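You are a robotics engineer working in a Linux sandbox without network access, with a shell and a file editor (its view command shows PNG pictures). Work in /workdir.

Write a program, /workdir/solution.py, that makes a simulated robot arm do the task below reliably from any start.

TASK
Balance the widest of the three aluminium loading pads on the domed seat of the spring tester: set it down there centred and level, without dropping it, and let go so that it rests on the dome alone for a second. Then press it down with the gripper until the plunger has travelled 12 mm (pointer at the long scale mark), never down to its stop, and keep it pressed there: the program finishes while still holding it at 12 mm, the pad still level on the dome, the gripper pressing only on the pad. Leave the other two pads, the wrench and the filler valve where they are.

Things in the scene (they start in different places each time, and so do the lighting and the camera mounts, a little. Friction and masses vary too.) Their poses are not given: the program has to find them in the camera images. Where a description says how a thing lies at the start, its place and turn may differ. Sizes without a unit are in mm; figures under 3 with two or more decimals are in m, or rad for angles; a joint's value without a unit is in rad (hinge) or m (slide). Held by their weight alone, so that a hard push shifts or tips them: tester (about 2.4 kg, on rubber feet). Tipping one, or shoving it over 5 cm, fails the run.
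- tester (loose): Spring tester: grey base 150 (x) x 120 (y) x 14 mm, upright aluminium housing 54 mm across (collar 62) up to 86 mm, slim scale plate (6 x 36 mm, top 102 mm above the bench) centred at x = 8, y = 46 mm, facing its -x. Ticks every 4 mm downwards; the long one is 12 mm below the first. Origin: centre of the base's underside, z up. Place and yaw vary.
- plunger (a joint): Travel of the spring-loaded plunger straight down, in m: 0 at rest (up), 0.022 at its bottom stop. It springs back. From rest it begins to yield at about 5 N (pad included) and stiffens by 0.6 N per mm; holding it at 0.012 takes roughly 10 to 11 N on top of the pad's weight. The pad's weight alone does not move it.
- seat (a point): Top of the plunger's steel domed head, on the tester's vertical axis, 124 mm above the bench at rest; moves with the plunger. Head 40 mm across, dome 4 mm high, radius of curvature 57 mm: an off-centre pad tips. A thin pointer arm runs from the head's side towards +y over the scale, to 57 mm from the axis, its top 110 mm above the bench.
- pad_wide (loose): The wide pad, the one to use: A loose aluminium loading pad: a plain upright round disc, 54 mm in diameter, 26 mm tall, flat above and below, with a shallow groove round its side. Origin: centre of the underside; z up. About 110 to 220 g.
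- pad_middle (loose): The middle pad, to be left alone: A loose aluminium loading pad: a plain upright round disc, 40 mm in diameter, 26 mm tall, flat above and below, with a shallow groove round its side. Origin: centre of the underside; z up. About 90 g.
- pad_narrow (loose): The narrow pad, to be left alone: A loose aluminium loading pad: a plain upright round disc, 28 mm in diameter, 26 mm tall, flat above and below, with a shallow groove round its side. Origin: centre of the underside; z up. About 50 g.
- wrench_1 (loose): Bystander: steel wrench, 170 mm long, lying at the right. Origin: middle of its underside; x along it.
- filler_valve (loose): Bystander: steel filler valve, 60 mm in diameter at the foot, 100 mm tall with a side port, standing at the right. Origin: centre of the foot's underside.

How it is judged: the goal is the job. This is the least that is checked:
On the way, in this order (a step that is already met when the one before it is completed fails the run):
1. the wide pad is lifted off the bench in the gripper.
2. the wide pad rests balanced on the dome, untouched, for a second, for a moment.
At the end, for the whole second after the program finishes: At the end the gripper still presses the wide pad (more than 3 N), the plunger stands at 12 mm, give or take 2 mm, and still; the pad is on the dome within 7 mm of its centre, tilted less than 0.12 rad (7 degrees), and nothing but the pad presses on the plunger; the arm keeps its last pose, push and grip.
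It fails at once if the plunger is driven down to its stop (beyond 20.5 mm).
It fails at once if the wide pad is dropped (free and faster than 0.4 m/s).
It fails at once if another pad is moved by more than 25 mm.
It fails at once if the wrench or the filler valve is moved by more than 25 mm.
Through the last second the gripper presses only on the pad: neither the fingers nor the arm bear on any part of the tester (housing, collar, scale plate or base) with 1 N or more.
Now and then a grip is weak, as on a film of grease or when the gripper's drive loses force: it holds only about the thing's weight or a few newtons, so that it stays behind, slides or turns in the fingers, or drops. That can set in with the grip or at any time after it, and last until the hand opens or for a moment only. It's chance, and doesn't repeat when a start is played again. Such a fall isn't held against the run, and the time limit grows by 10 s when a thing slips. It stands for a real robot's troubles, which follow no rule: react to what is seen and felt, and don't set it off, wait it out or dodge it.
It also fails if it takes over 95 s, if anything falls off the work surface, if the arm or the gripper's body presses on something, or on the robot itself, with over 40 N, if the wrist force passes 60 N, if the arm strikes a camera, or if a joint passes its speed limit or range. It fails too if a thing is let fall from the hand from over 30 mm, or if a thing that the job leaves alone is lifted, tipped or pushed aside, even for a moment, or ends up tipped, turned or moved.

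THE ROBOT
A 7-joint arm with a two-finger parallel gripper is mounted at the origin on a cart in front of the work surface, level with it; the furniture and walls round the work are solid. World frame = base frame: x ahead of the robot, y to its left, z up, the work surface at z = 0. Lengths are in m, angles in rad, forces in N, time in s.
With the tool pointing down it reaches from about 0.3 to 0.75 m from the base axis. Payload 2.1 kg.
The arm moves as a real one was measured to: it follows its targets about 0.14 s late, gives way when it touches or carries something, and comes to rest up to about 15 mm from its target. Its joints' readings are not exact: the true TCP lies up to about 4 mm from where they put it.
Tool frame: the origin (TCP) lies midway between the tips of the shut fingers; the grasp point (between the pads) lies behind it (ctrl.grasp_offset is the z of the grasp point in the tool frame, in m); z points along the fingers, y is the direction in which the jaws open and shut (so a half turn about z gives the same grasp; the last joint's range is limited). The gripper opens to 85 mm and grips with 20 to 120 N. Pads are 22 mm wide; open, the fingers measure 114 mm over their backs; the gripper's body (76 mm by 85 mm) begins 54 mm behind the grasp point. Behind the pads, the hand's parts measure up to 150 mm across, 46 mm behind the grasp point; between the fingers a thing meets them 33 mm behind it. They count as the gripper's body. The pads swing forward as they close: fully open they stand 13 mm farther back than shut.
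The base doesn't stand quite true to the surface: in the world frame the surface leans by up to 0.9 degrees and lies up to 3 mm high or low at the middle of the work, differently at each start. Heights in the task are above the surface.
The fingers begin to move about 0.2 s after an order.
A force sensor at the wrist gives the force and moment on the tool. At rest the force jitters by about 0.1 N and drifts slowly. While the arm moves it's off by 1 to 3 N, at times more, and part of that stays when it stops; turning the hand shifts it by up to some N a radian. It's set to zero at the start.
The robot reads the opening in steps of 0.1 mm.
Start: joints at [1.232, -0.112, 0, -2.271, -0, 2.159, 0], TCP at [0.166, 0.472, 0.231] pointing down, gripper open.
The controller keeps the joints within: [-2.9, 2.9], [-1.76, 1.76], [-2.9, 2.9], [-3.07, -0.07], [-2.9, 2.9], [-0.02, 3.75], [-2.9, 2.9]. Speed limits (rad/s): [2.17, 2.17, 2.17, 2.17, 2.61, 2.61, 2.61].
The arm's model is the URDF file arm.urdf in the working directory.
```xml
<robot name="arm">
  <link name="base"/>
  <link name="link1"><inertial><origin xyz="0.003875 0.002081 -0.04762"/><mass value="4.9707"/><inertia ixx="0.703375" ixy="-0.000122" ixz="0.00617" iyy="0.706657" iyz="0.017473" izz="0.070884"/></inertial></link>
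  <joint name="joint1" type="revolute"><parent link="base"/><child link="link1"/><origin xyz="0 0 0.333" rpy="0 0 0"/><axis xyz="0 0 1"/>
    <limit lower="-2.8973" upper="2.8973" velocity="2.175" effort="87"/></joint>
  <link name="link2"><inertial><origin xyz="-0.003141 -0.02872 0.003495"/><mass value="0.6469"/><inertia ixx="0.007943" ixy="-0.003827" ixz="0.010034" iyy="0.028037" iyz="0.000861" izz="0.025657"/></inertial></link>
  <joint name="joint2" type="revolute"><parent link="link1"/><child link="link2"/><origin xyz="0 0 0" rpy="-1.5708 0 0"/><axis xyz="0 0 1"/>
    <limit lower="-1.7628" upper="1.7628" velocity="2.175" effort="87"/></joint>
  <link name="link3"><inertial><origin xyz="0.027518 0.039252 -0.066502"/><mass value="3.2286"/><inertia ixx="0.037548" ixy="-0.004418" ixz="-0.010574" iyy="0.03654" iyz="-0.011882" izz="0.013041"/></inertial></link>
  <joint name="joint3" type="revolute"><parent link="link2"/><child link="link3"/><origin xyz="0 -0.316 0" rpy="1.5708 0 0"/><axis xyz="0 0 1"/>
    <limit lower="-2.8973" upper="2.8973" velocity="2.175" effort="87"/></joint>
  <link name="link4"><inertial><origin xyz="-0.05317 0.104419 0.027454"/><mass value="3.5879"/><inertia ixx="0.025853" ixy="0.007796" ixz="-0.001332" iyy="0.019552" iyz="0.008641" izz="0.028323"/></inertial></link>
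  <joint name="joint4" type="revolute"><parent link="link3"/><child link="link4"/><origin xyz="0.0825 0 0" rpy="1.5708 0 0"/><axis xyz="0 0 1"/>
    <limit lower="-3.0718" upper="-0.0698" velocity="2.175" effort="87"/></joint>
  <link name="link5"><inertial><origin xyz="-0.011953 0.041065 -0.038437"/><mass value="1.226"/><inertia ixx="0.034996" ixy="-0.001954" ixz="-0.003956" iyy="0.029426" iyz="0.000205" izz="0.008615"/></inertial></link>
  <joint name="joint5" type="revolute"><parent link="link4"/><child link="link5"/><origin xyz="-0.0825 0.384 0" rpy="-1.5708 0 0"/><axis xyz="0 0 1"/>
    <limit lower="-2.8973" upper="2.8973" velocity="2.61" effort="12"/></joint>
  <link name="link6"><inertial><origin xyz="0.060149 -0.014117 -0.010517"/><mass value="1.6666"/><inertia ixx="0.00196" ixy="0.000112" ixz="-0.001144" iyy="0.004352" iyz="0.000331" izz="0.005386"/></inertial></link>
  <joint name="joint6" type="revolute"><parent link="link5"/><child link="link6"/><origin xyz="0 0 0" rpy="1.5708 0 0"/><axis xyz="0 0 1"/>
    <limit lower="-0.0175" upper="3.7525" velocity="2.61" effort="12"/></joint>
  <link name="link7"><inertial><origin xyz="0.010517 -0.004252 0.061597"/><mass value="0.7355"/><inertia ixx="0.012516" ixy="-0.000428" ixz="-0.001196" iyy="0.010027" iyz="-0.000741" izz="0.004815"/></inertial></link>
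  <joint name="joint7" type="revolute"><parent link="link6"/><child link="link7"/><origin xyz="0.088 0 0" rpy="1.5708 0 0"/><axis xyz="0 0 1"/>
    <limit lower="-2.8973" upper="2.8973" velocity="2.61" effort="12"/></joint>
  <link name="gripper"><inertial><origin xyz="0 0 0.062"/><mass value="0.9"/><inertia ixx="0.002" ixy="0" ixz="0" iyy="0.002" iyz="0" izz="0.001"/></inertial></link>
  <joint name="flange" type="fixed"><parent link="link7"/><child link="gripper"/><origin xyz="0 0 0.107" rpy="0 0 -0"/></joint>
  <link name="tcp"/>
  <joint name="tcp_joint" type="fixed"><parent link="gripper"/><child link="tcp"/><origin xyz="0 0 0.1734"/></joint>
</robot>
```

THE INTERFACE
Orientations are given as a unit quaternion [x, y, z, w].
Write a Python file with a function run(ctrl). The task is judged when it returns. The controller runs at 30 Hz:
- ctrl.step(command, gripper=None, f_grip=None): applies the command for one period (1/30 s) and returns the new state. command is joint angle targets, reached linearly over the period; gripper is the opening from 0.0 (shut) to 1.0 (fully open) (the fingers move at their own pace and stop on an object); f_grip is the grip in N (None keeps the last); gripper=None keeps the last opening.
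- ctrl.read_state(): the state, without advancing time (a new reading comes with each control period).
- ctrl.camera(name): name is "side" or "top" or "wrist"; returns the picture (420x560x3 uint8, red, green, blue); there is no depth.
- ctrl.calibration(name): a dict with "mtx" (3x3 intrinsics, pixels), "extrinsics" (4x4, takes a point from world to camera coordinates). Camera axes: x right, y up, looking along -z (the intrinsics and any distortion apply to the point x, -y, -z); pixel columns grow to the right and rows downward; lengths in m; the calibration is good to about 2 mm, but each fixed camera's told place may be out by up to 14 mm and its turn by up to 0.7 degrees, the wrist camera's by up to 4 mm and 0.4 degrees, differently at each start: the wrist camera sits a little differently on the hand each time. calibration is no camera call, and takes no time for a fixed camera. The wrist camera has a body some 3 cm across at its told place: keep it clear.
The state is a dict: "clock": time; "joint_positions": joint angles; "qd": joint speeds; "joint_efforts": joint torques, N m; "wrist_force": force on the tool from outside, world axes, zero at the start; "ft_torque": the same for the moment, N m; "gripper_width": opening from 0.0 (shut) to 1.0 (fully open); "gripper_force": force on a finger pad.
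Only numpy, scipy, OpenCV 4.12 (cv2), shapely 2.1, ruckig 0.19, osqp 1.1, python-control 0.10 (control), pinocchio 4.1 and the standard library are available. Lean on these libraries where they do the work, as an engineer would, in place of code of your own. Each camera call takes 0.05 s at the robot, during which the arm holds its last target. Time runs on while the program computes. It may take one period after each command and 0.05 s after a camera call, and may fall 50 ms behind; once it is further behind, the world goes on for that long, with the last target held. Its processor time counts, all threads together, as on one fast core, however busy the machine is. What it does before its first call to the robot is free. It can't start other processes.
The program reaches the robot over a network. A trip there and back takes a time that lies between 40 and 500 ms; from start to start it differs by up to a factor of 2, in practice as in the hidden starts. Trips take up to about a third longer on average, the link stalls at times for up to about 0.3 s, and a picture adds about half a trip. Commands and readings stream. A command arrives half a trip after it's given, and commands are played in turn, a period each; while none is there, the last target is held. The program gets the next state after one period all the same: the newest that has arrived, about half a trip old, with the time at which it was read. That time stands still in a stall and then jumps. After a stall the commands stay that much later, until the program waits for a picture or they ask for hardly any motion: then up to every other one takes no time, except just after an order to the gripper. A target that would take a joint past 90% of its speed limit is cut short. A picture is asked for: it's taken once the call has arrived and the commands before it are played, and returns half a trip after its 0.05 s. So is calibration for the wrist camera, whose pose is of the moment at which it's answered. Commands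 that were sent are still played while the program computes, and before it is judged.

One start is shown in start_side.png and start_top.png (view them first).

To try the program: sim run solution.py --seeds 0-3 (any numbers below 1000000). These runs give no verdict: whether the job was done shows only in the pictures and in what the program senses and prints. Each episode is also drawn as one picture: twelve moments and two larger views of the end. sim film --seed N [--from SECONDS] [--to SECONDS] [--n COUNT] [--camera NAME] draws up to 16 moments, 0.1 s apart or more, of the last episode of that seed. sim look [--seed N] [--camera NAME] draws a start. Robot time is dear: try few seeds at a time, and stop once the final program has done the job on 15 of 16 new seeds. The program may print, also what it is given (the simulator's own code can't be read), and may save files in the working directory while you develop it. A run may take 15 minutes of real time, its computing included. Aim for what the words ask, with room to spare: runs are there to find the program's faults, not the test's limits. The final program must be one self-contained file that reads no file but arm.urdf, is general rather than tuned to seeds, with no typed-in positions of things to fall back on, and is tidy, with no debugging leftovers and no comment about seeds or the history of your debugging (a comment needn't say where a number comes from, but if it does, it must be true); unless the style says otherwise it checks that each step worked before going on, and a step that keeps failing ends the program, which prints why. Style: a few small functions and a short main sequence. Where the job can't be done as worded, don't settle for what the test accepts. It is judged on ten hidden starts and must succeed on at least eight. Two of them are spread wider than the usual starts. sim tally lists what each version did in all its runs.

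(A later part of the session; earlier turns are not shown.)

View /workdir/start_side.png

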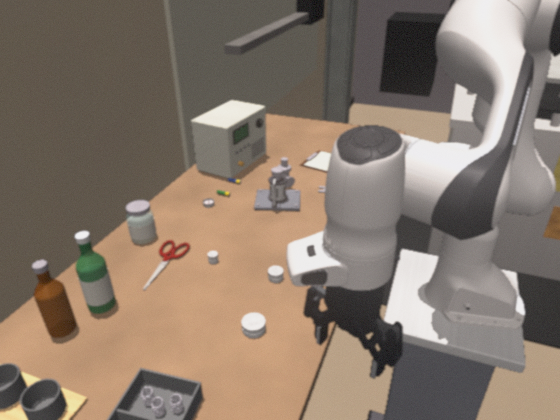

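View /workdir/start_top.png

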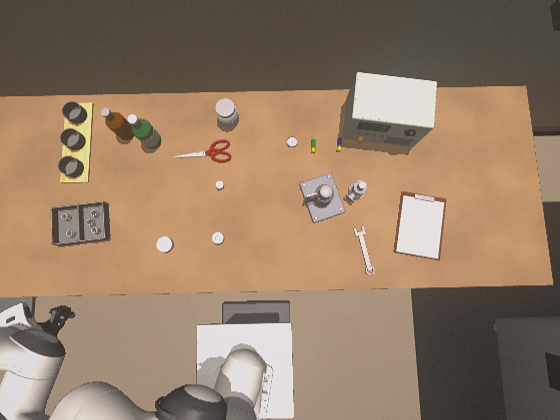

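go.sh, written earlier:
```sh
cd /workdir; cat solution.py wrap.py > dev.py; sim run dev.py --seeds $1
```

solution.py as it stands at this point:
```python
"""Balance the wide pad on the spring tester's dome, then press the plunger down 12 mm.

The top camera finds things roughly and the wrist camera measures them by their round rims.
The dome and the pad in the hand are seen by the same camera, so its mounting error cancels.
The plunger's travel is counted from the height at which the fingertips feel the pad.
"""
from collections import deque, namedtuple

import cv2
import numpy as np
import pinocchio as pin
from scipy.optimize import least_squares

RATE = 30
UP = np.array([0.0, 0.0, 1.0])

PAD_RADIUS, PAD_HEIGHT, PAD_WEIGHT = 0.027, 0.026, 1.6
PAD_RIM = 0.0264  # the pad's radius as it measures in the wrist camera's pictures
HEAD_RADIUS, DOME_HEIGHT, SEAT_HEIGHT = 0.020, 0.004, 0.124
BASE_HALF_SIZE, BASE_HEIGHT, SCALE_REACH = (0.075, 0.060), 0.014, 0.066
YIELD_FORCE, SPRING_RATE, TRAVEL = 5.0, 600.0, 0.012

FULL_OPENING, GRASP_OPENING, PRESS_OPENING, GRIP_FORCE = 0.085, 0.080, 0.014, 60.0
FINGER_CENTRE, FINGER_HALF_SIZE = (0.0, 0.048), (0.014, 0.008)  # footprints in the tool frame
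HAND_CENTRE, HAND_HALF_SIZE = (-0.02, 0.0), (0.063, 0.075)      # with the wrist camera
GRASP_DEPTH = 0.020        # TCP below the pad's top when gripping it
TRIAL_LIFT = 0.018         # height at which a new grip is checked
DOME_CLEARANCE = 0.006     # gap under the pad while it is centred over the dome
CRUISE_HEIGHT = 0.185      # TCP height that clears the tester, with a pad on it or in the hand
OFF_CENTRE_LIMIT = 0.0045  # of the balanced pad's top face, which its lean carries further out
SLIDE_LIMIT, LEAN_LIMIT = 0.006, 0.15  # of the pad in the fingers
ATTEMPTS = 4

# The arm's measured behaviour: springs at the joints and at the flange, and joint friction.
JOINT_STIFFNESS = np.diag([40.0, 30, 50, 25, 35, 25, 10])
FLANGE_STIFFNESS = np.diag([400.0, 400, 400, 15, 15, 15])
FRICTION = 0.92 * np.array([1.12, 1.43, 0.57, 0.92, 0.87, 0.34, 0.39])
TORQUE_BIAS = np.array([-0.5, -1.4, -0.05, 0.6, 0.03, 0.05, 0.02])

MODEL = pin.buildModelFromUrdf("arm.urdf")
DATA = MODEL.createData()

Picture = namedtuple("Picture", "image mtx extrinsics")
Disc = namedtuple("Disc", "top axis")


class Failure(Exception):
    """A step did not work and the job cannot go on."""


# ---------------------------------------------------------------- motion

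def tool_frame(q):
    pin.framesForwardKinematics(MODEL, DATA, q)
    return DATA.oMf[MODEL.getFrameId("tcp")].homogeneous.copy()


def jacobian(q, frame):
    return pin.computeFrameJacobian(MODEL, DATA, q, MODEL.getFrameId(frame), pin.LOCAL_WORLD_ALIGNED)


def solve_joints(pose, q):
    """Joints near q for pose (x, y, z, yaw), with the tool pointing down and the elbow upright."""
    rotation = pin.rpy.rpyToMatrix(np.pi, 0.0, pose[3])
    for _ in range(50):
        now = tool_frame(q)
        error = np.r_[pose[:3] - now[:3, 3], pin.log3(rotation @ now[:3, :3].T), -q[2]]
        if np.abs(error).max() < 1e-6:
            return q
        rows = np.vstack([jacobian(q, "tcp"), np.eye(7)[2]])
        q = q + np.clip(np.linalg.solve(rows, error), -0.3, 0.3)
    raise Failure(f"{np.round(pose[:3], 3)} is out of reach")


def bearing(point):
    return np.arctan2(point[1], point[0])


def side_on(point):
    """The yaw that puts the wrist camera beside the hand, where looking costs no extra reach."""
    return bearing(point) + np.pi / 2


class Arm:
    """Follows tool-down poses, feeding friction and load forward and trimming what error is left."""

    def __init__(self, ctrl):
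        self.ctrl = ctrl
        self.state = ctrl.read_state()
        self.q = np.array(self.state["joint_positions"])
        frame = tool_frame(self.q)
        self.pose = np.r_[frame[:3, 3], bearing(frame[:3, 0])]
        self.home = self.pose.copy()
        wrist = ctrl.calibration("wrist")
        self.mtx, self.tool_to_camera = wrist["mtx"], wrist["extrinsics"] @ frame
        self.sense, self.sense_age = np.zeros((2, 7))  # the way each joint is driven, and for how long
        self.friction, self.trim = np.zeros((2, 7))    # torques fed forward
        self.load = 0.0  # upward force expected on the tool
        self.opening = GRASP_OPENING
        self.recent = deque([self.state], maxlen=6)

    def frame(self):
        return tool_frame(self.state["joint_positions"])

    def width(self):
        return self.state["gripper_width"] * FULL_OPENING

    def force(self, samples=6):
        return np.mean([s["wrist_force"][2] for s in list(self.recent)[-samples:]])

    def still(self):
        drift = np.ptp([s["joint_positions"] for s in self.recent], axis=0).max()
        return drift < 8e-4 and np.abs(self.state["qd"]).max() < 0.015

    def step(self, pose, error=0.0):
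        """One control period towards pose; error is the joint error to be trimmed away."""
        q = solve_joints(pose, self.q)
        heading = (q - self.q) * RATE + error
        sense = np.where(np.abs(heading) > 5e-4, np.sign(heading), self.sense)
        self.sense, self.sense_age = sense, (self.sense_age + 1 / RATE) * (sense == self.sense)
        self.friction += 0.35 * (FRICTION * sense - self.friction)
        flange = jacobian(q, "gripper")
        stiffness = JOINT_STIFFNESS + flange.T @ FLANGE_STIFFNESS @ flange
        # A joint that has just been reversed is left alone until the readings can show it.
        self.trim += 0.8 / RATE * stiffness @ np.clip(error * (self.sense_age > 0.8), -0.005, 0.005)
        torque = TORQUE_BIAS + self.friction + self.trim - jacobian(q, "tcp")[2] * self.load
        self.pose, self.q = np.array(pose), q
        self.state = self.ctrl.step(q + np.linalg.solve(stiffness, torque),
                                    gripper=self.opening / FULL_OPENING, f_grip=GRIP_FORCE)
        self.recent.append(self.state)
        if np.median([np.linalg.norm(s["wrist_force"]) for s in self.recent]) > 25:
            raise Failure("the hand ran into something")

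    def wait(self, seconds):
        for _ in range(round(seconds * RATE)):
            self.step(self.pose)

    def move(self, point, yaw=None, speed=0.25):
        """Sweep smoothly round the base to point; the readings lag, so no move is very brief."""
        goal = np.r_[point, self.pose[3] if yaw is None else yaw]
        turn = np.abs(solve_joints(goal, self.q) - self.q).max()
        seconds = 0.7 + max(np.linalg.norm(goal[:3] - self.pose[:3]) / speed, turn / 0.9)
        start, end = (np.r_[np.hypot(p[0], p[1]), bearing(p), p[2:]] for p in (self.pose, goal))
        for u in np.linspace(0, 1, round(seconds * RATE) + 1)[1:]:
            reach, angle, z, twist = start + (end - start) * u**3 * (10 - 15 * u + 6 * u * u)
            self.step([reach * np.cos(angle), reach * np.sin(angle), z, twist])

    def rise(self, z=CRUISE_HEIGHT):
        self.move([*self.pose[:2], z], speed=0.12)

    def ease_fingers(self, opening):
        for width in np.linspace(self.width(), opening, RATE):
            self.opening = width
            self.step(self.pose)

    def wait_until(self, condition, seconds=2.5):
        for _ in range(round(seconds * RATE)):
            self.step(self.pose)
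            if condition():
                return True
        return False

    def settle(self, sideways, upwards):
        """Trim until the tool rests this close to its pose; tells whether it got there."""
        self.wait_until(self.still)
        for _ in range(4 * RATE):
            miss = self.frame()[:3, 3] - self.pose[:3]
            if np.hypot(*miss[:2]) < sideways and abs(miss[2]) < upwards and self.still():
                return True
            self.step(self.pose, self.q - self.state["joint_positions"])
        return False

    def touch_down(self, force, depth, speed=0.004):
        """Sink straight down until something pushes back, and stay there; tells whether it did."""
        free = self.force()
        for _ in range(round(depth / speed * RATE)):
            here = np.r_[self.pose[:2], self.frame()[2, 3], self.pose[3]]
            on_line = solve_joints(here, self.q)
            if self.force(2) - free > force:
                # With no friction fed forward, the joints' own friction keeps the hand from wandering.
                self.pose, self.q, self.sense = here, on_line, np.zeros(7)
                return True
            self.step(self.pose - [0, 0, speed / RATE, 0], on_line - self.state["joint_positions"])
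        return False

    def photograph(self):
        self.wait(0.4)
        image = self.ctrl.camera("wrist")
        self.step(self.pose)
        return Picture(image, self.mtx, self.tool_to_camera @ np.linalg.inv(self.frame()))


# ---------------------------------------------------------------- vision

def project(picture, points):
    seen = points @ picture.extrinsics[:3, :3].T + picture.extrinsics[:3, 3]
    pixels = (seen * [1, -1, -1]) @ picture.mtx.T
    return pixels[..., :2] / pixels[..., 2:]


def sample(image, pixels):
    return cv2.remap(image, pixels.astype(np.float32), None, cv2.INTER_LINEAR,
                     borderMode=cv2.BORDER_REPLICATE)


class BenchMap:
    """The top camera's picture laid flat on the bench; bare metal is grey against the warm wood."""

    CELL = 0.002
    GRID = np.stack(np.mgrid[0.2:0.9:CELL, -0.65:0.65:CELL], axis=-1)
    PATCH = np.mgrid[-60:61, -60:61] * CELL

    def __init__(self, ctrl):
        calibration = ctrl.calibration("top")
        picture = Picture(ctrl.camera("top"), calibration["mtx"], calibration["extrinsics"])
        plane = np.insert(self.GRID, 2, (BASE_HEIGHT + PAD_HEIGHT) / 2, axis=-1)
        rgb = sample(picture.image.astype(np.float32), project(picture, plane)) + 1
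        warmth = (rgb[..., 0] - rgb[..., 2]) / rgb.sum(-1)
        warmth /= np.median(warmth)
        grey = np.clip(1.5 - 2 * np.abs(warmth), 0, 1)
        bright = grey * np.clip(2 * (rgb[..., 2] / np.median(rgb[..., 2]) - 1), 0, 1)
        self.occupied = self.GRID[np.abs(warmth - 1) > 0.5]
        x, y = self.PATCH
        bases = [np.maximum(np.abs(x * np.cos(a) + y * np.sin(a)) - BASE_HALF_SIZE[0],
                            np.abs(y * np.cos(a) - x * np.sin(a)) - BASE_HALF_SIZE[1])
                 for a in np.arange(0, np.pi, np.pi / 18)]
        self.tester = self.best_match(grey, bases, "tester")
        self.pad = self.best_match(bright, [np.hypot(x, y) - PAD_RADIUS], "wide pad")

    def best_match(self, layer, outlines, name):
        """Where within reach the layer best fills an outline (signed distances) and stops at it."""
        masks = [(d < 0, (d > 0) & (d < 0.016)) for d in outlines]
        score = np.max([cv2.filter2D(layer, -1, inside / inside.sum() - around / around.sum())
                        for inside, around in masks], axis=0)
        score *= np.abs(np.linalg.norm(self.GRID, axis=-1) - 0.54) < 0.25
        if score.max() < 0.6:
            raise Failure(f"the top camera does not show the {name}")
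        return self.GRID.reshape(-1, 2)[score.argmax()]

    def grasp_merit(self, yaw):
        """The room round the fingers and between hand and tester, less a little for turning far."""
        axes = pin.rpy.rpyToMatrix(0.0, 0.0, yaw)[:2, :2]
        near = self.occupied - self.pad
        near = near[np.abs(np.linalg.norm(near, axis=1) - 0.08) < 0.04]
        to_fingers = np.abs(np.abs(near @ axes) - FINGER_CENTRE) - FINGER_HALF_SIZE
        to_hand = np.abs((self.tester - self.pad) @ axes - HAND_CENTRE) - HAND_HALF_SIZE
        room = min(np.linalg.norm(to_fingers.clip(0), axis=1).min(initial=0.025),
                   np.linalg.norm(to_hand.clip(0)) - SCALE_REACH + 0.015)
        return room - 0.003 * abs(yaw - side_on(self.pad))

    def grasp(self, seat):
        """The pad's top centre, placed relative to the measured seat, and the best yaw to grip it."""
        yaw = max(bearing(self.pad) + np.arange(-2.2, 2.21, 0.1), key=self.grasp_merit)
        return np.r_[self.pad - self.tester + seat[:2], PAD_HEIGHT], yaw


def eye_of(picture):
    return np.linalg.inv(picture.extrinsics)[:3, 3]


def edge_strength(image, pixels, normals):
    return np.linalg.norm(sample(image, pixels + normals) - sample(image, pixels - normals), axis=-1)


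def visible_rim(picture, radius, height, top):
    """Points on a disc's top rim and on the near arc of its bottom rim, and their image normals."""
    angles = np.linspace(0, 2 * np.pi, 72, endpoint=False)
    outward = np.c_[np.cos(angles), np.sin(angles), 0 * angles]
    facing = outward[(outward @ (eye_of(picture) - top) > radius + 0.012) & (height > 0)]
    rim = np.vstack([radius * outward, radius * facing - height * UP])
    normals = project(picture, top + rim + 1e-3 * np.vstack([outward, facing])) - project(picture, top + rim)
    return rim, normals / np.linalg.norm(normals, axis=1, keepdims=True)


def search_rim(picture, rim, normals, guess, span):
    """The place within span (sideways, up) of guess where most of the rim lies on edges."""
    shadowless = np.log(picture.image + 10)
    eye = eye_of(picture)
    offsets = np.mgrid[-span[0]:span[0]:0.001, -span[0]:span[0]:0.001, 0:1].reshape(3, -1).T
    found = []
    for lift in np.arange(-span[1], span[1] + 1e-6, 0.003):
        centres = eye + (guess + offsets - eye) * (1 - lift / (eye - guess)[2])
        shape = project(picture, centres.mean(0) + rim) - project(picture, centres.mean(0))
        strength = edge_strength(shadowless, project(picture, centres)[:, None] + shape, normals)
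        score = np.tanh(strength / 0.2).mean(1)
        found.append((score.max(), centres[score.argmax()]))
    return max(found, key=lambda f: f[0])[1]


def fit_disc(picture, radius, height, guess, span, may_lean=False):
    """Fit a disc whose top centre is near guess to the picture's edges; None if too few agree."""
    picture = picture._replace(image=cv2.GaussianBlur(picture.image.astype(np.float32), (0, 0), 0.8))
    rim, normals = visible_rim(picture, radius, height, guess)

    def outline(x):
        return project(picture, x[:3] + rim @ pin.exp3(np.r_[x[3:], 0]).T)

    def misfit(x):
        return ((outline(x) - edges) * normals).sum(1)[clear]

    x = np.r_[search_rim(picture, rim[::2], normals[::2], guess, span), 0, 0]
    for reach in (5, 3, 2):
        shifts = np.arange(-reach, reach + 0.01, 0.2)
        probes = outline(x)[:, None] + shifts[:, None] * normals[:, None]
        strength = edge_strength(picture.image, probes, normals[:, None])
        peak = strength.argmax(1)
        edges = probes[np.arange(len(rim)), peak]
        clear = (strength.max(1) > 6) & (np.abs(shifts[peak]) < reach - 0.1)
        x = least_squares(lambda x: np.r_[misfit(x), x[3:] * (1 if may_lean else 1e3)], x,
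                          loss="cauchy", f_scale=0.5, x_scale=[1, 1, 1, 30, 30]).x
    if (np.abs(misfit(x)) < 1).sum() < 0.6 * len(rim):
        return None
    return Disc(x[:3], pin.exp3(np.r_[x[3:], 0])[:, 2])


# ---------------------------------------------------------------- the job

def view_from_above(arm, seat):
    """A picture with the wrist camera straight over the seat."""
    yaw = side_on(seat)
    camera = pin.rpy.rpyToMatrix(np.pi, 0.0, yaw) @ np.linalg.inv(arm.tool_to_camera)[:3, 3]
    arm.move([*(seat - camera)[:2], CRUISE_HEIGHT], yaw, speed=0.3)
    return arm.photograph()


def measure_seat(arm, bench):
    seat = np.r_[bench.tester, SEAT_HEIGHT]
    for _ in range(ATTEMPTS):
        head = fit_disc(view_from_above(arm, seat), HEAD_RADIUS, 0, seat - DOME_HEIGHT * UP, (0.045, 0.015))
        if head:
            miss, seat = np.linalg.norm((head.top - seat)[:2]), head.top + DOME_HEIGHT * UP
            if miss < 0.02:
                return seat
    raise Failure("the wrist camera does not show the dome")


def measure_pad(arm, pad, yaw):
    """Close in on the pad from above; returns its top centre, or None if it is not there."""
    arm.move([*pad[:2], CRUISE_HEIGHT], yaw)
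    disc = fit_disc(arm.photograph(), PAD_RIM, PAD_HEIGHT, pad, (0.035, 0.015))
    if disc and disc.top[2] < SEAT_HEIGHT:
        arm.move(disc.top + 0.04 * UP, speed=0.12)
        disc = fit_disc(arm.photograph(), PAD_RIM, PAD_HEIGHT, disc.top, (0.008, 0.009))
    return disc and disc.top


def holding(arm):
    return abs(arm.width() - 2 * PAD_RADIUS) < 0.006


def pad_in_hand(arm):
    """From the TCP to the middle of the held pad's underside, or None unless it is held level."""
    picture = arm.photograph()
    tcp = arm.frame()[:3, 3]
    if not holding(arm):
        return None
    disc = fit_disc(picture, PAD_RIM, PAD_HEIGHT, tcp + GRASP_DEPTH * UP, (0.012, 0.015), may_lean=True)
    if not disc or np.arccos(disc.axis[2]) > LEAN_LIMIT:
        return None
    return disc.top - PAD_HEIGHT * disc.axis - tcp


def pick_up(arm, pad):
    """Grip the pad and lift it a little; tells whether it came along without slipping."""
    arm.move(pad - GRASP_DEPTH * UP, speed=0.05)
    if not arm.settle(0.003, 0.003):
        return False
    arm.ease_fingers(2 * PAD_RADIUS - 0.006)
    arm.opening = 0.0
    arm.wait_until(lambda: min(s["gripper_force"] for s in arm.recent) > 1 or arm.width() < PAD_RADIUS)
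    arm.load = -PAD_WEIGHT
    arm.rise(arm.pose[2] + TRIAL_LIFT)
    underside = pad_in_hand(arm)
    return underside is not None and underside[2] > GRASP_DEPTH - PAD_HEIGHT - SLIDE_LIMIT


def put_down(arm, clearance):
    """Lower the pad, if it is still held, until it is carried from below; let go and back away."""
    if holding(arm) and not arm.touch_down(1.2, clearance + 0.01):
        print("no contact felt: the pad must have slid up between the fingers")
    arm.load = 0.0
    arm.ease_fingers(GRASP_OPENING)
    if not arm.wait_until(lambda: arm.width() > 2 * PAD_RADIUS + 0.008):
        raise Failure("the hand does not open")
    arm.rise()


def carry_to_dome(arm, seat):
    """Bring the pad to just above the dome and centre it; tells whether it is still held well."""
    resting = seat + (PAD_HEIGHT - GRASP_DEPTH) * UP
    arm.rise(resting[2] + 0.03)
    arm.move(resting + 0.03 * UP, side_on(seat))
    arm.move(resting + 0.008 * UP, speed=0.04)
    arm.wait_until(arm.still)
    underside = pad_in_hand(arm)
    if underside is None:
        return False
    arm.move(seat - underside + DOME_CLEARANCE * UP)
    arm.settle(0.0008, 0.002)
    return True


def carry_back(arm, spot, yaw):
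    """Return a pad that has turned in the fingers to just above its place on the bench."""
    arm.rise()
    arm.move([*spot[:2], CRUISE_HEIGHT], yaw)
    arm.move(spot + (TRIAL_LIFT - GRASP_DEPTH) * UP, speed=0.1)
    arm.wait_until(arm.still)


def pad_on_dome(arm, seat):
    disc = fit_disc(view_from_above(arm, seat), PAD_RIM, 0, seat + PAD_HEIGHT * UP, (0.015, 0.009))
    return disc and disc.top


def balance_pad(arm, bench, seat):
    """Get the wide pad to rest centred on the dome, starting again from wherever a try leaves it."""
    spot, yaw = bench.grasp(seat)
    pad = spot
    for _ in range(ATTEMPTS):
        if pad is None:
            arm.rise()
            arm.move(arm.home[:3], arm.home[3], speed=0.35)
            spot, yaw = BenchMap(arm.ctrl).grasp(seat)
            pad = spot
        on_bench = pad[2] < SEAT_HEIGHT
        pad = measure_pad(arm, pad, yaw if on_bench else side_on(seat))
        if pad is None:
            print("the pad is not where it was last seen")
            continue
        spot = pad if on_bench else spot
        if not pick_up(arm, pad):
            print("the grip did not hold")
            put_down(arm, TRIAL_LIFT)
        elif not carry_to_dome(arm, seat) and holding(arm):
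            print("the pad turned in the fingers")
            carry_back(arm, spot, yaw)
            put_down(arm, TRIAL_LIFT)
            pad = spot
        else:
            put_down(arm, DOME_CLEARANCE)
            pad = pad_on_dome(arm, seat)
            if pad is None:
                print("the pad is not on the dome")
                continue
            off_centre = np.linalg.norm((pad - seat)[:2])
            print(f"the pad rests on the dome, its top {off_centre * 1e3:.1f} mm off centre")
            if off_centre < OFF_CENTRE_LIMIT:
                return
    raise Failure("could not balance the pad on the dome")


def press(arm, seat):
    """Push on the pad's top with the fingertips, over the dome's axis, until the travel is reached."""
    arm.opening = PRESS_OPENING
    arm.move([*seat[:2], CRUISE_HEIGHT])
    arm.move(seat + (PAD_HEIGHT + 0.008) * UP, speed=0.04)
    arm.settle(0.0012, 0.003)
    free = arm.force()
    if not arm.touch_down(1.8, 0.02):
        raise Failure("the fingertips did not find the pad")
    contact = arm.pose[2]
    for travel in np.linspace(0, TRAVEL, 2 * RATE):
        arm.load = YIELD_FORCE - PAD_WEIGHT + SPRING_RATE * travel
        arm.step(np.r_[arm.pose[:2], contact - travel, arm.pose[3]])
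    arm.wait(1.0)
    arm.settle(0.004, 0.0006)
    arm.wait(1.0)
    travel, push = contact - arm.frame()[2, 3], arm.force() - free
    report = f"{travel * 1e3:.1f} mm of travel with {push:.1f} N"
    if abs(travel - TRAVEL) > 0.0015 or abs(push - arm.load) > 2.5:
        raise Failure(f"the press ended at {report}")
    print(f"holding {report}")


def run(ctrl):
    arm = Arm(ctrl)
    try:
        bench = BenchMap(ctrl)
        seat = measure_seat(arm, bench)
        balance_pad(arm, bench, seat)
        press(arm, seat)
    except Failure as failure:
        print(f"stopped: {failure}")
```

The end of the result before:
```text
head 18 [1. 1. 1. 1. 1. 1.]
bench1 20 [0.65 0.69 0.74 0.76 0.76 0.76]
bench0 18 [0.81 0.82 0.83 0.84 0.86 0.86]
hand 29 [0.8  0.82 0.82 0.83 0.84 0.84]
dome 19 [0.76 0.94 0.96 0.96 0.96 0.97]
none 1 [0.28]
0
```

```bash
cd /workdir; cat > a10.py <<'E'
import pickle,glob
from solq import *
rng=np.random.default_rng(0)
for f in sorted(glob.glob('d/run_*'))[::2]:
  for pic,a,r,s in pickle.load(open(f,'rb'))['fits']:
    if r and a[1]>0 and a[3][0]>.02 and r[0][2]<.1:
      pic=Picture(*pic)
      for i in range(14):
        t=rng.uniform(0,6.28);g=r[0]+rng.uniform(.07,.13)*np.array([np.cos(t),np.sin(t),0]);u=project(pic,g)
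        if 50<u[0]<510 and 50<u[1]<330: fit_disc(pic,PAD_RIM,.026,g,(.035,.015))
print(len(Q),np.round(sorted(Q)[-10:],2))
E
python3 a10.py
```

```text
119 [0.3  0.31 0.32 0.32 0.33 0.34 0.35 0.36 0.36 0.37]
```

```bash
cd /workdir; sed -i 's/< 0.6 \* len(rim)/< 0.5 * len(rim)/' solution.py; md5sum solution.py; sim run solution.py --seeds 1000-1003
```

```text
9a2b742a7963f6a79bb0f2095d313438  solution.py
seed 1000: ran (49.33 s, 0.34 s of it while the program computed)
  peaks (forces smoothed over 0.04 s; joint_speed as a share of its limit): {'wrist_N': 10.97, 'joint_speed': 0.4}
  printed:
    the pad rests on the dome, its top 2.4 mm off centre
    holding 12.5 mm of travel with 11.0 N
seed 1001: ran (54.36 s, 0.45 s of it while the program computed)
  peaks (forces smoothed over 0.04 s; joint_speed as a share of its limit): {'wrist_N': 10.25, 'joint_speed': 0.39}
  printed:
    the pad rests on the dome, its top 2.9 mm off centre
    holding 12.5 mm of travel with 10.1 N
seed 1002: ran (45.45 s, 0.33 s of it while the program computed)
  peaks (forces smoothed over 0.04 s; joint_speed as a share of its limit): {'wrist_N': 10.5, 'joint_speed': 0.42}
  printed:
    the pad rests on the dome, its top 3.2 mm off centre
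    holding 11.9 mm of travel with 10.4 N
seed 1003: ran (59.93 s, 0.39 s of it while the program computed)
  peaks (forces smoothed over 0.04 s; joint_speed as a share of its limit): {'wrist_N': 10.88, 'joint_speed': 0.4}
  printed:
    the grip did not hold
    the pad rests on the dome, its top 3.6 mm off centre
    holding 12.3 mm of travel with 10.6 N
seed 1000 drawn, picture: /workdir/pics/film_24_1000.png
seed 1001 drawn, picture: /workdir/pics/film_24_1001.png
seed 1002 drawn, picture: /workdir/pics/film_24_1002.png
seed 1003 drawn, picture: /workdir/pics/film_24_1003.png
4 run
```

View /workdir/pics/film_24_1003.png

```bash
cd /workdir; sim film --seed 1003 --from 14 --to 23 --n 12 --camera wrist
```

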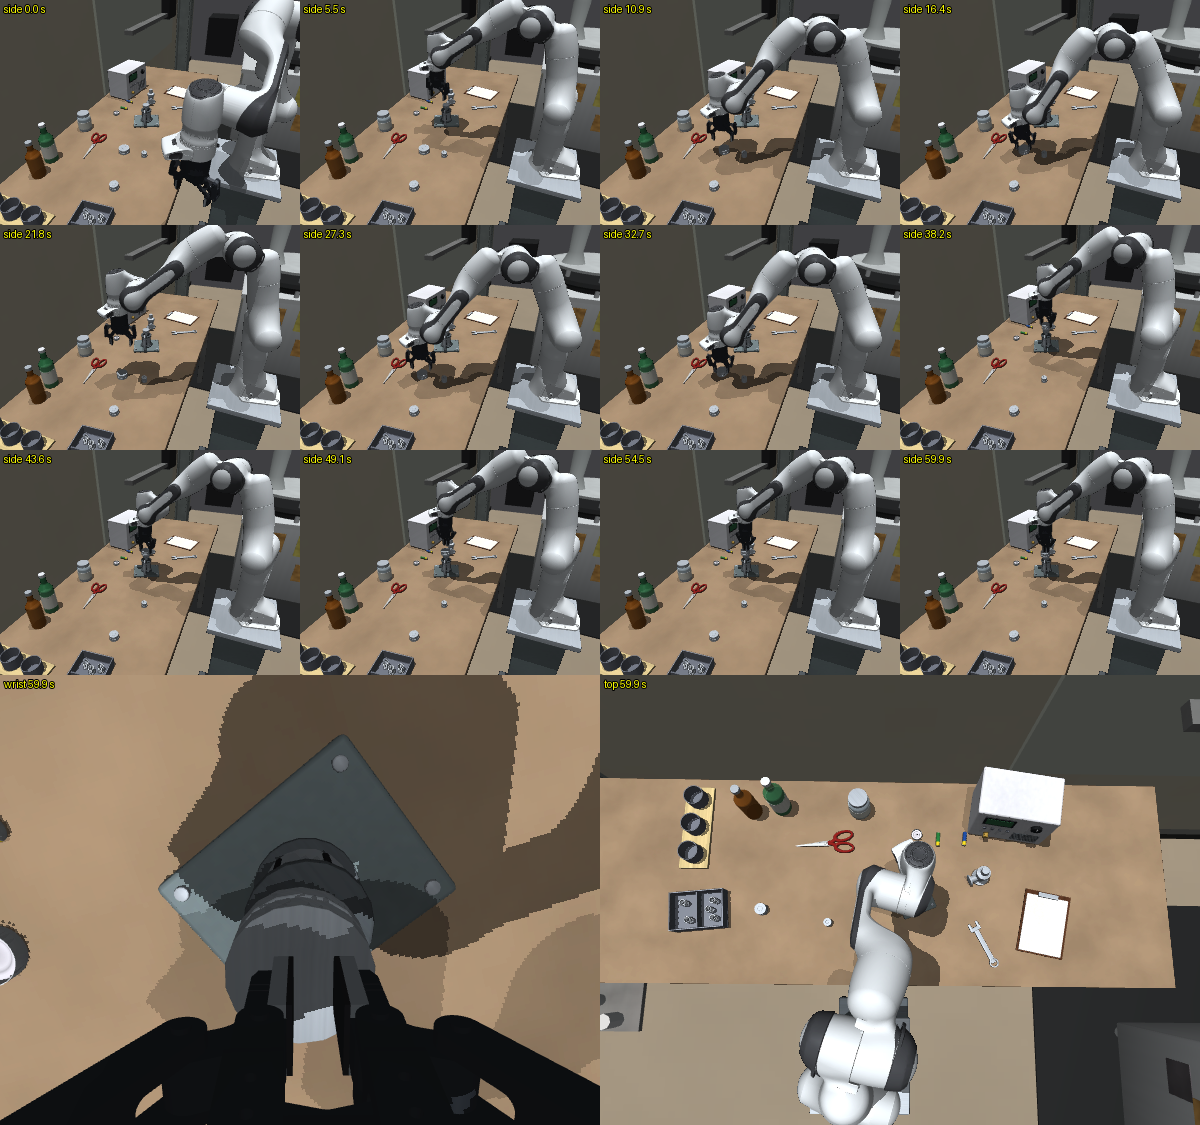

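```text
picture: /workdir/pics/part_0_1003.png
```

View /workdir/pics/part_0_1003.png

```bash
cd /workdir; cat > a11.py <<'E'
import pickle,glob
from solution import *
np.set_printoptions(precision=1,suppress=True)
for f in sorted(glob.glob('d/run_*')):
  G=pickle.load(open(f,'rb'));F=G['fits'];seat=[x for x in F if x[1][0]==.02][-1][2][0]
  Rb=pin.rpy.rpyToMatrix(0.,0.,float(bearing(seat)))[:2,:2]
  for p,x in zip(F,F[1:]):
    if x[2] and x[1][0]>.025 and x[1][1]==0 and p[1][1]>0:
      i=[k for k,s in enumerate(G['steps']) if p[3]['clock']<s[4]['clock']<x[3]['clock'] and s[4]['gripper_force']>5][-1];s=G['steps'][i]
      print(x[1][0],'top (radial, tangential)',(x[2][0]-seat)[:2]@Rb*1e3,'hand error at release',(tool_frame(s[4]['joint_positions'])[:2,3]-s[0][:2])@Rb*1e3,'lean',p[2][1][:2]@Rb*1e3,'r %.2f'%np.hypot(*seat[:2]))
E
python3 a11.py
```

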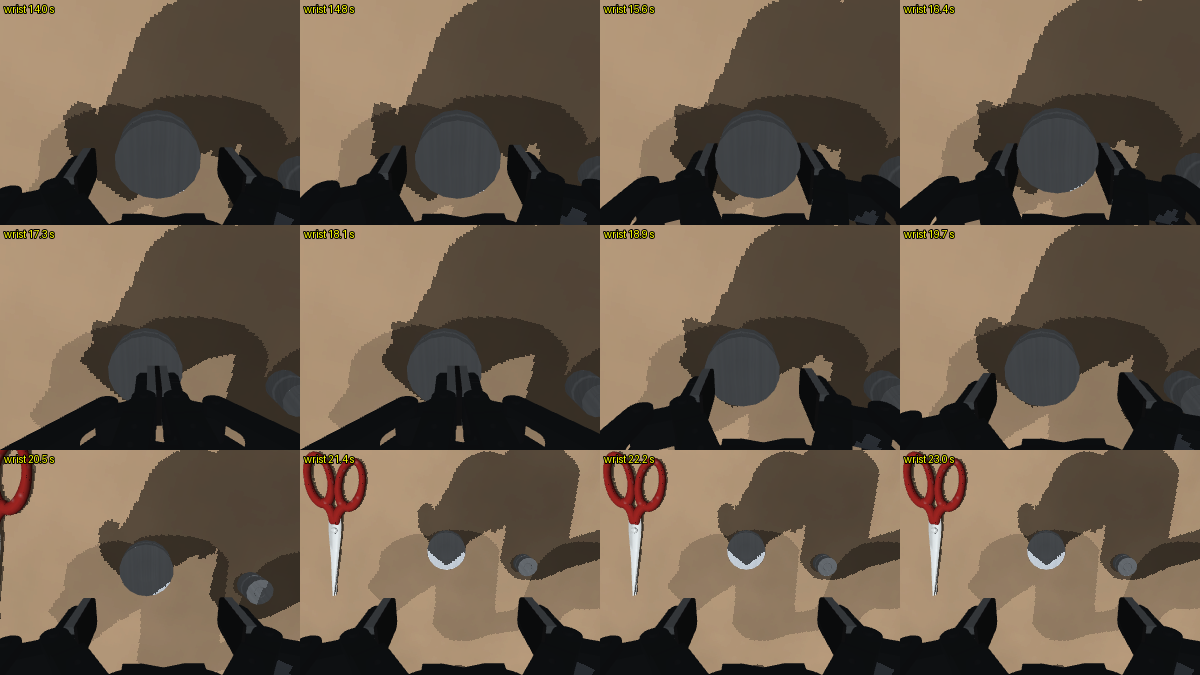

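```text
0.027 top (radial, tangential) [ 0.7 -2.8] hand error at release [ 0.4 -0.1] lean [ 2.2 -0.7] r 0.57
0.027 top (radial, tangential) [-1.5 -3.3] hand error at release [0.2 0. ] lean [3.3 7.1] r 0.46
0.027 top (radial, tangential) [-0.9 -1.8] hand error at release [0.4 0.2] lean [3.5 5.2] r 0.60
0.027 top (radial, tangential) [-0.3 -3.3] hand error at release [ 0.1 -0.1] lean [-2.5 13.1] r 0.72
0.0264 top (radial, tangential) [-1.4  1.8] hand error at release [0.2 0.1] lean [10.2  7.6] r 0.46
0.0264 top (radial, tangential) [2.9 5.5] hand error at release [-0.   0.1] lean [-5.6 -0.2] r 0.58
0.0264 top (radial, tangential) [-1.   1.8] hand error at release [0.  0.1] lean [57.4 49. ] r 0.58
0.0264 top (radial, tangential) [1.  0.9] hand error at release [ 0.7 -0.3] lean [ -6.6 -14.8] r 0.66
0.0264 top (radial, tangential) [-4.3  0.5] hand error at release [-1.7  0. ] lean [ 9.5 -4.3] r 0.43
0.0264 top (radial, tangential) [-1.6  1.3] hand error at release [0.4 0. ] lean [ 4.5 16.6] r 0.43
0.0264 top (radial, tangential) [-0.5  2. ] hand error at release [0.6 0. ] lean [8.1 0.4] r 0.65
0.0264 top (radial, tangential) [0.6 1.6] hand error at release [ 0.8 -0. ] lean [10.9 -2.6] r 0.43
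0.0264 top (radial, tangential) [2.6 1.3] hand error at release [0.9 0.1] lean [ 3.9 11.9] r 0.44
```

```bash
cd /workdir; python3 - <<'E'
s=open('solution.py').read()
def R(a,b):
    global s
    assert s.count(a)==1,a
    s=s.replace(a,b)
R('PAD_RIM = 0.0264','PAD_RIM = 0.0266')
R('TRIAL_LIFT = 0.018 ','TRIAL_LIFT = 0.025 ')
R('force, depth, speed=0.004)','force, depth, steps=4 * RATE)')
R('range(round(depth / speed * RATE))','range(steps)')
R('speed / RATE, 0]','depth / steps, 0]')
R('touch_down(1.8, 0.02)','touch_down(1.8, 0.018)')
open('solution.py','w').write(s)
E
md5sum solution.py; sim run solution.py --seeds 2000-2003
```

```text
1ec31499896222443768118ce631c338  solution.py
seed 2000: ran (48.69 s, 0.35 s of it while the program computed)
  peaks (forces smoothed over 0.04 s; joint_speed as a share of its limit): {'wrist_N': 10.36, 'joint_speed': 0.38}
  printed:
    the pad rests on the dome, its top 1.6 mm off centre
    holding 12.2 mm of travel with 10.4 N
seed 2001: ran (48.06 s, 0.37 s of it while the program computed)
  peaks (forces smoothed over 0.04 s; joint_speed as a share of its limit): {'wrist_N': 10.81, 'joint_speed': 0.44}
  printed:
    the pad rests on the dome, its top 2.1 mm off centre
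    holding 12.4 mm of travel with 10.9 N
seed 2002: ran (44.72 s, 0.37 s of it while the program computed)
  peaks (forces smoothed over 0.04 s; joint_speed as a share of its limit): {'wrist_N': 10.28, 'joint_speed': 0.42}
  printed:
    the pad rests on the dome, its top 0.9 mm off centre
    holding 12.2 mm of travel with 9.9 N
seed 2003: ran (46.05 s, 0.33 s of it while the program computed)
  peaks (forces smoothed over 0.04 s; joint_speed as a share of its limit): {'wrist_N': 10.91, 'joint_speed': 0.44}
  printed:
    the pad rests on the dome, its top 1.0 mm off centre
    holding 12.0 mm of travel with 10.9 N
seed 2000 drawn, picture: /workdir/pics/film_28_2000.png
seed 2001 drawn, picture: /workdir/pics/film_28_2001.png
seed 2002 drawn, picture: /workdir/pics/film_28_2002.png
seed 2003 drawn, picture: /workdir/pics/film_28_2003.png
4 run
```

```bash
cd /workdir; sim run solution.py --seeds 2004-2009
```

```text
seed 2004: ran (53.23 s, 0.28 s of it while the program computed)
  peaks (forces smoothed over 0.04 s; joint_speed as a share of its limit): {'wrist_N': 10.6, 'joint_speed': 0.39}
  printed:
    the pad rests on the dome, its top 0.9 mm off centre
    holding 12.5 mm of travel with 10.1 N
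seed 2005: ran (49.16 s, 0.32 s of it while the program computed)
  peaks (forces smoothed over 0.04 s; joint_speed as a share of its limit): {'wrist_N': 10.58, 'joint_speed': 0.4}
  printed:
    the pad rests on the dome, its top 1.7 mm off centre
    holding 12.5 mm of travel with 10.2 N
seed 2006: ran (45.46 s, 0.25 s of it while the program computed)
  peaks (forces smoothed over 0.04 s; joint_speed as a share of its limit): {'wrist_N': 10.34, 'joint_speed': 0.46}
  printed:
    the pad rests on the dome, its top 1.6 mm off centre
    holding 12.4 mm of travel with 10.2 N
seed 2007: ran (44.06 s, 0.28 s of it while the program computed)
  peaks (forces smoothed over 0.04 s; joint_speed as a share of its limit): {'wrist_N': 10.33, 'joint_speed': 0.4}
  printed:
    the pad rests on the dome, its top 2.5 mm off centre
    holding 12.3 mm of travel with 10.3 N
seed 2008: ran (43.96 s, 0.4 s of it while the program computed)
  peaks (forces smoothed over 0.04 s; joint_speed as a share of its limit): {'wrist_N': 10.44, 'joint_speed': 0.41}
  printed:
    the pad rests on the dome, its top 1.3 mm off centre
    holding 12.2 mm of travel with 10.6 N
seed 2009: ran (44.2 s, 0.41 s of it while the program computed)
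  peaks (forces smoothed over 0.04 s; joint_speed as a share of its limit): {'wrist_N': 10.49, 'joint_speed': 0.41}
  printed:
    the pad rests on the dome, its top 2.1 mm off centre
    holding 12.1 mm of travel with 10.3 N
seed 2004 drawn, picture: /workdir/pics/film_34_2004.png
seed 2005 drawn, picture: /workdir/pics/film_34_2005.png
seed 2006 drawn, picture: /workdir/pics/film_34_2006.png
seed 2007 drawn, picture: /workdir/pics/film_34_2007.png
seed 2008 drawn, picture: /workdir/pics/film_34_2008.png
seed 2009 drawn, picture: /workdir/pics/film_34_2009.png
6 run
```

```bash
cd /workdir; sim run solution.py --seeds 2010-2015; python3 -c "
import cv2,glob,numpy as np
I=[]
for s in range(2000,2016):
    im=cv2.imread(glob.glob(f'pics/film_*_{s}.png')[0]);I.append(cv2.resize(im[675:],None,fx=.42,fy=.42,interpolation=cv2.INTER_AREA))
cv2.imwrite('m.png',(255*(np.vstack([np.hstack(I[i:i+4]) for i in range(0,16,4)])/255.)**.8).astype('uint8'))
I=[]
for s in range(2000,2016):
    im=cv2.imread(glob.glob(f'pics/film_*_{s}.png')[0]);a=im[:225,:300];b=im[450:675,900:];I.append(np.hstack([a[60:,:230],b[60:,:230]]))
cv2.imwrite('m2.png',np.vstack([np.hstack(I[i:i+4]) for i in range(0,16,4)]))"
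```

View /workdir/m.png

View /workdir/m2.png

```text
seed 2010: ran (64.8 s, 0.4 s of it while the program computed)
  peaks (forces smoothed over 0.04 s; joint_speed as a share of its limit): {'wrist_N': 10.42, 'joint_speed': 0.46}
  printed:
    the grip did not hold
    the pad rests on the dome, its top 3.3 mm off centre
    holding 12.0 mm of travel with 10.6 N
seed 2011: ran (47.01 s, 0.36 s of it while the program computed)
  peaks (forces smoothed over 0.04 s; joint_speed as a share of its limit): {'wrist_N': 10.34, 'joint_speed': 0.41}
  printed:
    the pad rests on the dome, its top 2.5 mm off centre
    holding 12.5 mm of travel with 10.6 N
seed 2012: ran (46.11 s, 0.44 s of it while the program computed)
  peaks (forces smoothed over 0.04 s; joint_speed as a share of its limit): {'wrist_N': 10.95, 'joint_speed': 0.42}
  printed:
    the pad rests on the dome, its top 1.8 mm off centre
    holding 12.2 mm of travel with 10.7 N
seed 2013: ran (47.0 s, 0.39 s of it while the program computed)
  peaks (forces smoothed over 0.04 s; joint_speed as a share of its limit): {'wrist_N': 10.91, 'joint_speed': 0.4}
  printed:
    the pad rests on the dome, its top 2.7 mm off centre
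    holding 12.3 mm of travel with 10.8 N
seed 2014: ran (47.48 s, 0.37 s of it while the program computed)
  peaks (forces smoothed over 0.04 s; joint_speed as a share of its limit): {'wrist_N': 10.82, 'joint_speed': 0.38}
  printed:
    the pad rests on the dome, its top 2.4 mm off centre
    holding 12.5 mm of travel with 10.9 N
seed 2015: ran (45.15 s, 0.35 s of it while the program computed)
  peaks (forces smoothed over 0.04 s; joint_speed as a share of its limit): {'wrist_N': 10.3, 'joint_speed': 0.38}
  printed:
    the pad rests on the dome, its top 1.1 mm off centre
    holding 12.2 mm of travel with 10.4 N
seed 2010 drawn, picture: /workdir/pics/film_40_2010.png
seed 2011 drawn, picture: /workdir/pics/film_40_2011.png
seed 2012 drawn, picture: /workdir/pics/film_40_2012.png
seed 2013 drawn, picture: /workdir/pics/film_40_2013.png
seed 2014 drawn, picture: /workdir/pics/film_40_2014.png
seed 2015 drawn, picture: /workdir/pics/film_40_2015.png
6 run
```

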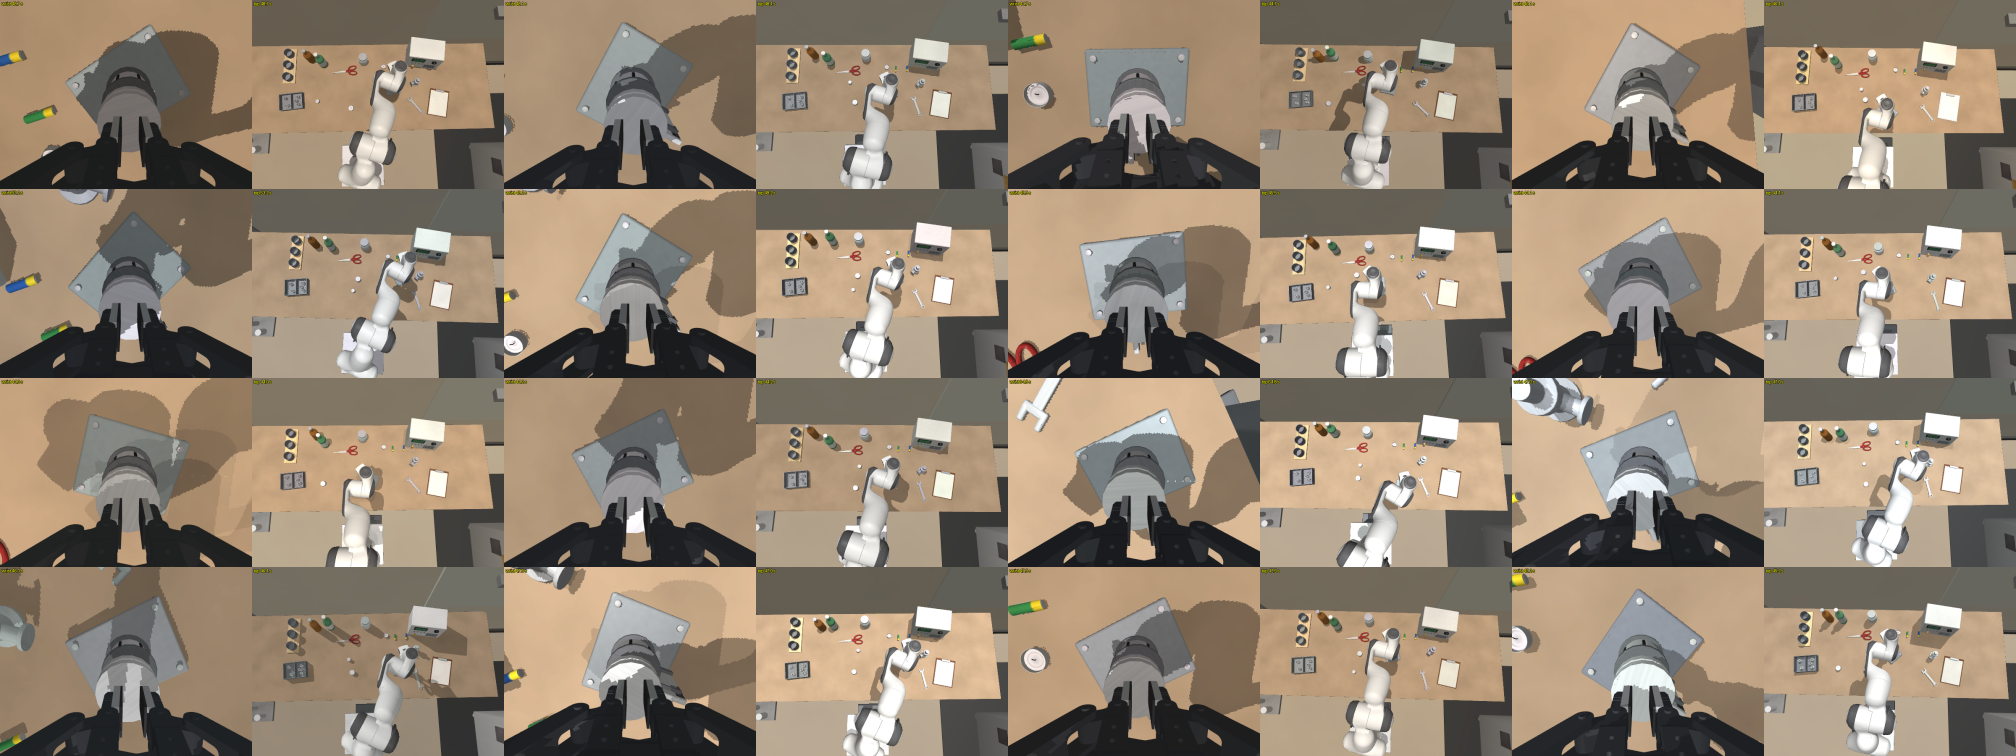

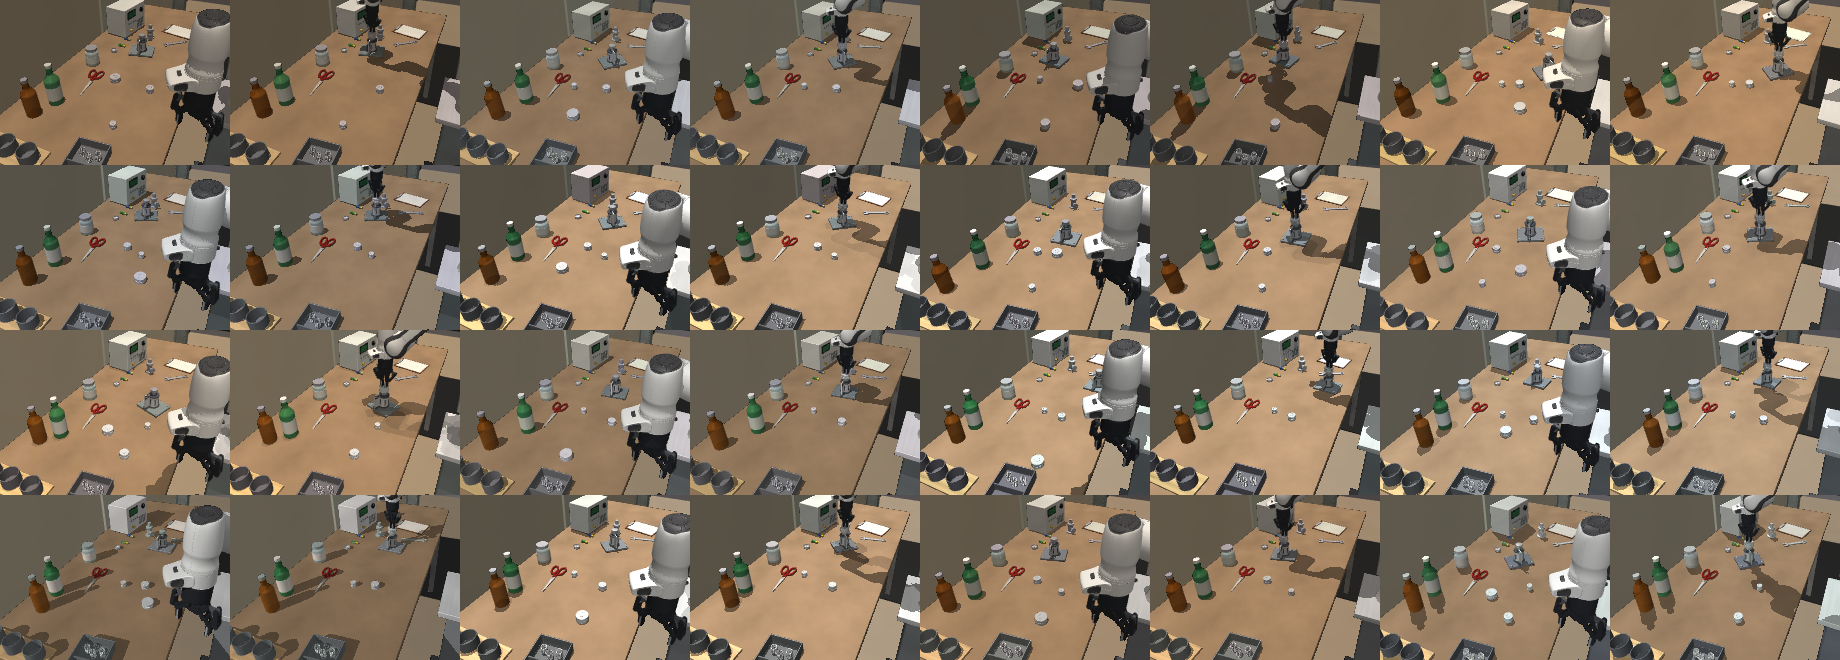

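```bash
cd /workdir; sim film --seed 2010 --from 15 --to 24 --n 12 --camera wrist; mkdir -p dev; mv a*.py chk.py dev.py inj*.py lib0.py p[0-2].py solq.py v[01].py wrap*.py yaws.py go.sh m.png m2.png d dev/; rm -rf __pycache__; ls; md5sum solution.py; sim tally | tail -25
```

View /workdir/pics/part_0_2010.png

```text
picture: /workdir/pics/part_1_2010.png
arm.urdf
dev
pics
solution.py
start_side.png
start_top.png
1ec31499896222443768118ce631c338  solution.py
versions 1-3: 5 runs
version 4, dev.py: 1 runs, on seeds 0; peak wrist force 10 N, highest fall 0 mm, largest shift of a thing to be left alone 0 mm
version 5, dev.py: 1 runs, on seeds 0; peak wrist force 11 N, highest fall 0 mm, largest shift of a thing to be left alone 0 mm
version 6, dev.py: 3 runs, on seeds 25-27; peak wrist force 11 N, highest fall 0 mm, largest shift of a thing to be left alone 0 mm
version 7, dev.py: 3 runs, on seeds 11,15,39; peak wrist force 4 N, highest fall 0 mm, largest shift of a thing to be left alone 0 mm
version 8, dev.py: 1 runs, on seeds 11; peak wrist force 10 N, highest fall 0 mm, largest shift of a thing to be left alone 0 mm
version 9, dev.py: 1 runs, on seeds 15; peak wrist force 11 N, highest fall 0 mm, largest shift of a thing to be left alone 0 mm
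version 10, dev.py: 1 runs, on seeds 39; peak wrist force 11 N, highest fall 0 mm, largest shift of a thing to be left alone 0 mm
version 11, dev.py: 1 runs, on seeds 8; peak wrist force 10 N, highest fall 0 mm, largest shift of a thing to be left alone 0 mm
version 12, dev.py: 1 runs, on seeds 23; peak wrist force 10 N, highest fall 97 mm, largest shift of a thing to be left alone 0 mm
version 13, dev.py: 2 runs, on seeds 8,29; peak wrist force 10 N, highest fall 0 mm, largest shift of a thing to be left alone 0 mm
version 14, solution.py: 4 runs, on seeds 1000-1003; peak wrist force 11 N, highest fall 0 mm, largest shift of a thing to be left alone 0 mm
version 15, solution.py as it stands: 16 runs, on seeds 2000-2015; peak wrist force 11 N, highest fall 0 mm, largest shift of a thing to be left alone 0 mm
```

```text
The path /workdir/pics/part_0_2010.png does not exist. Please provide a valid path.
```

View /workdir/pics/part_1_2010.png

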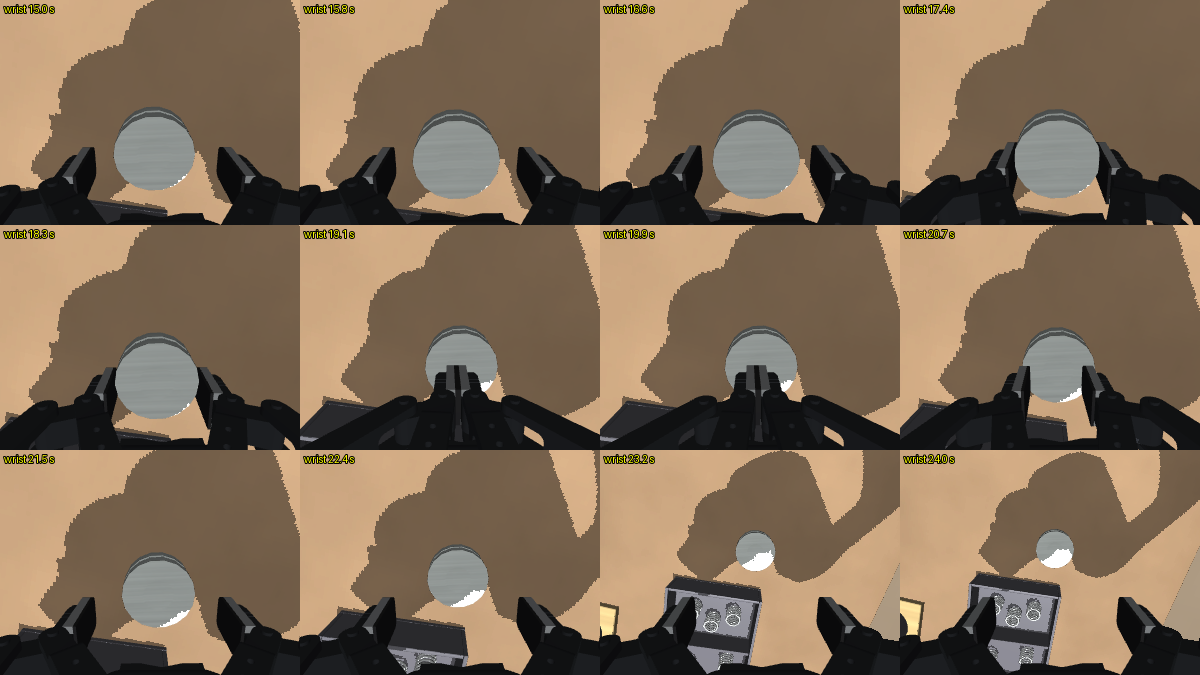

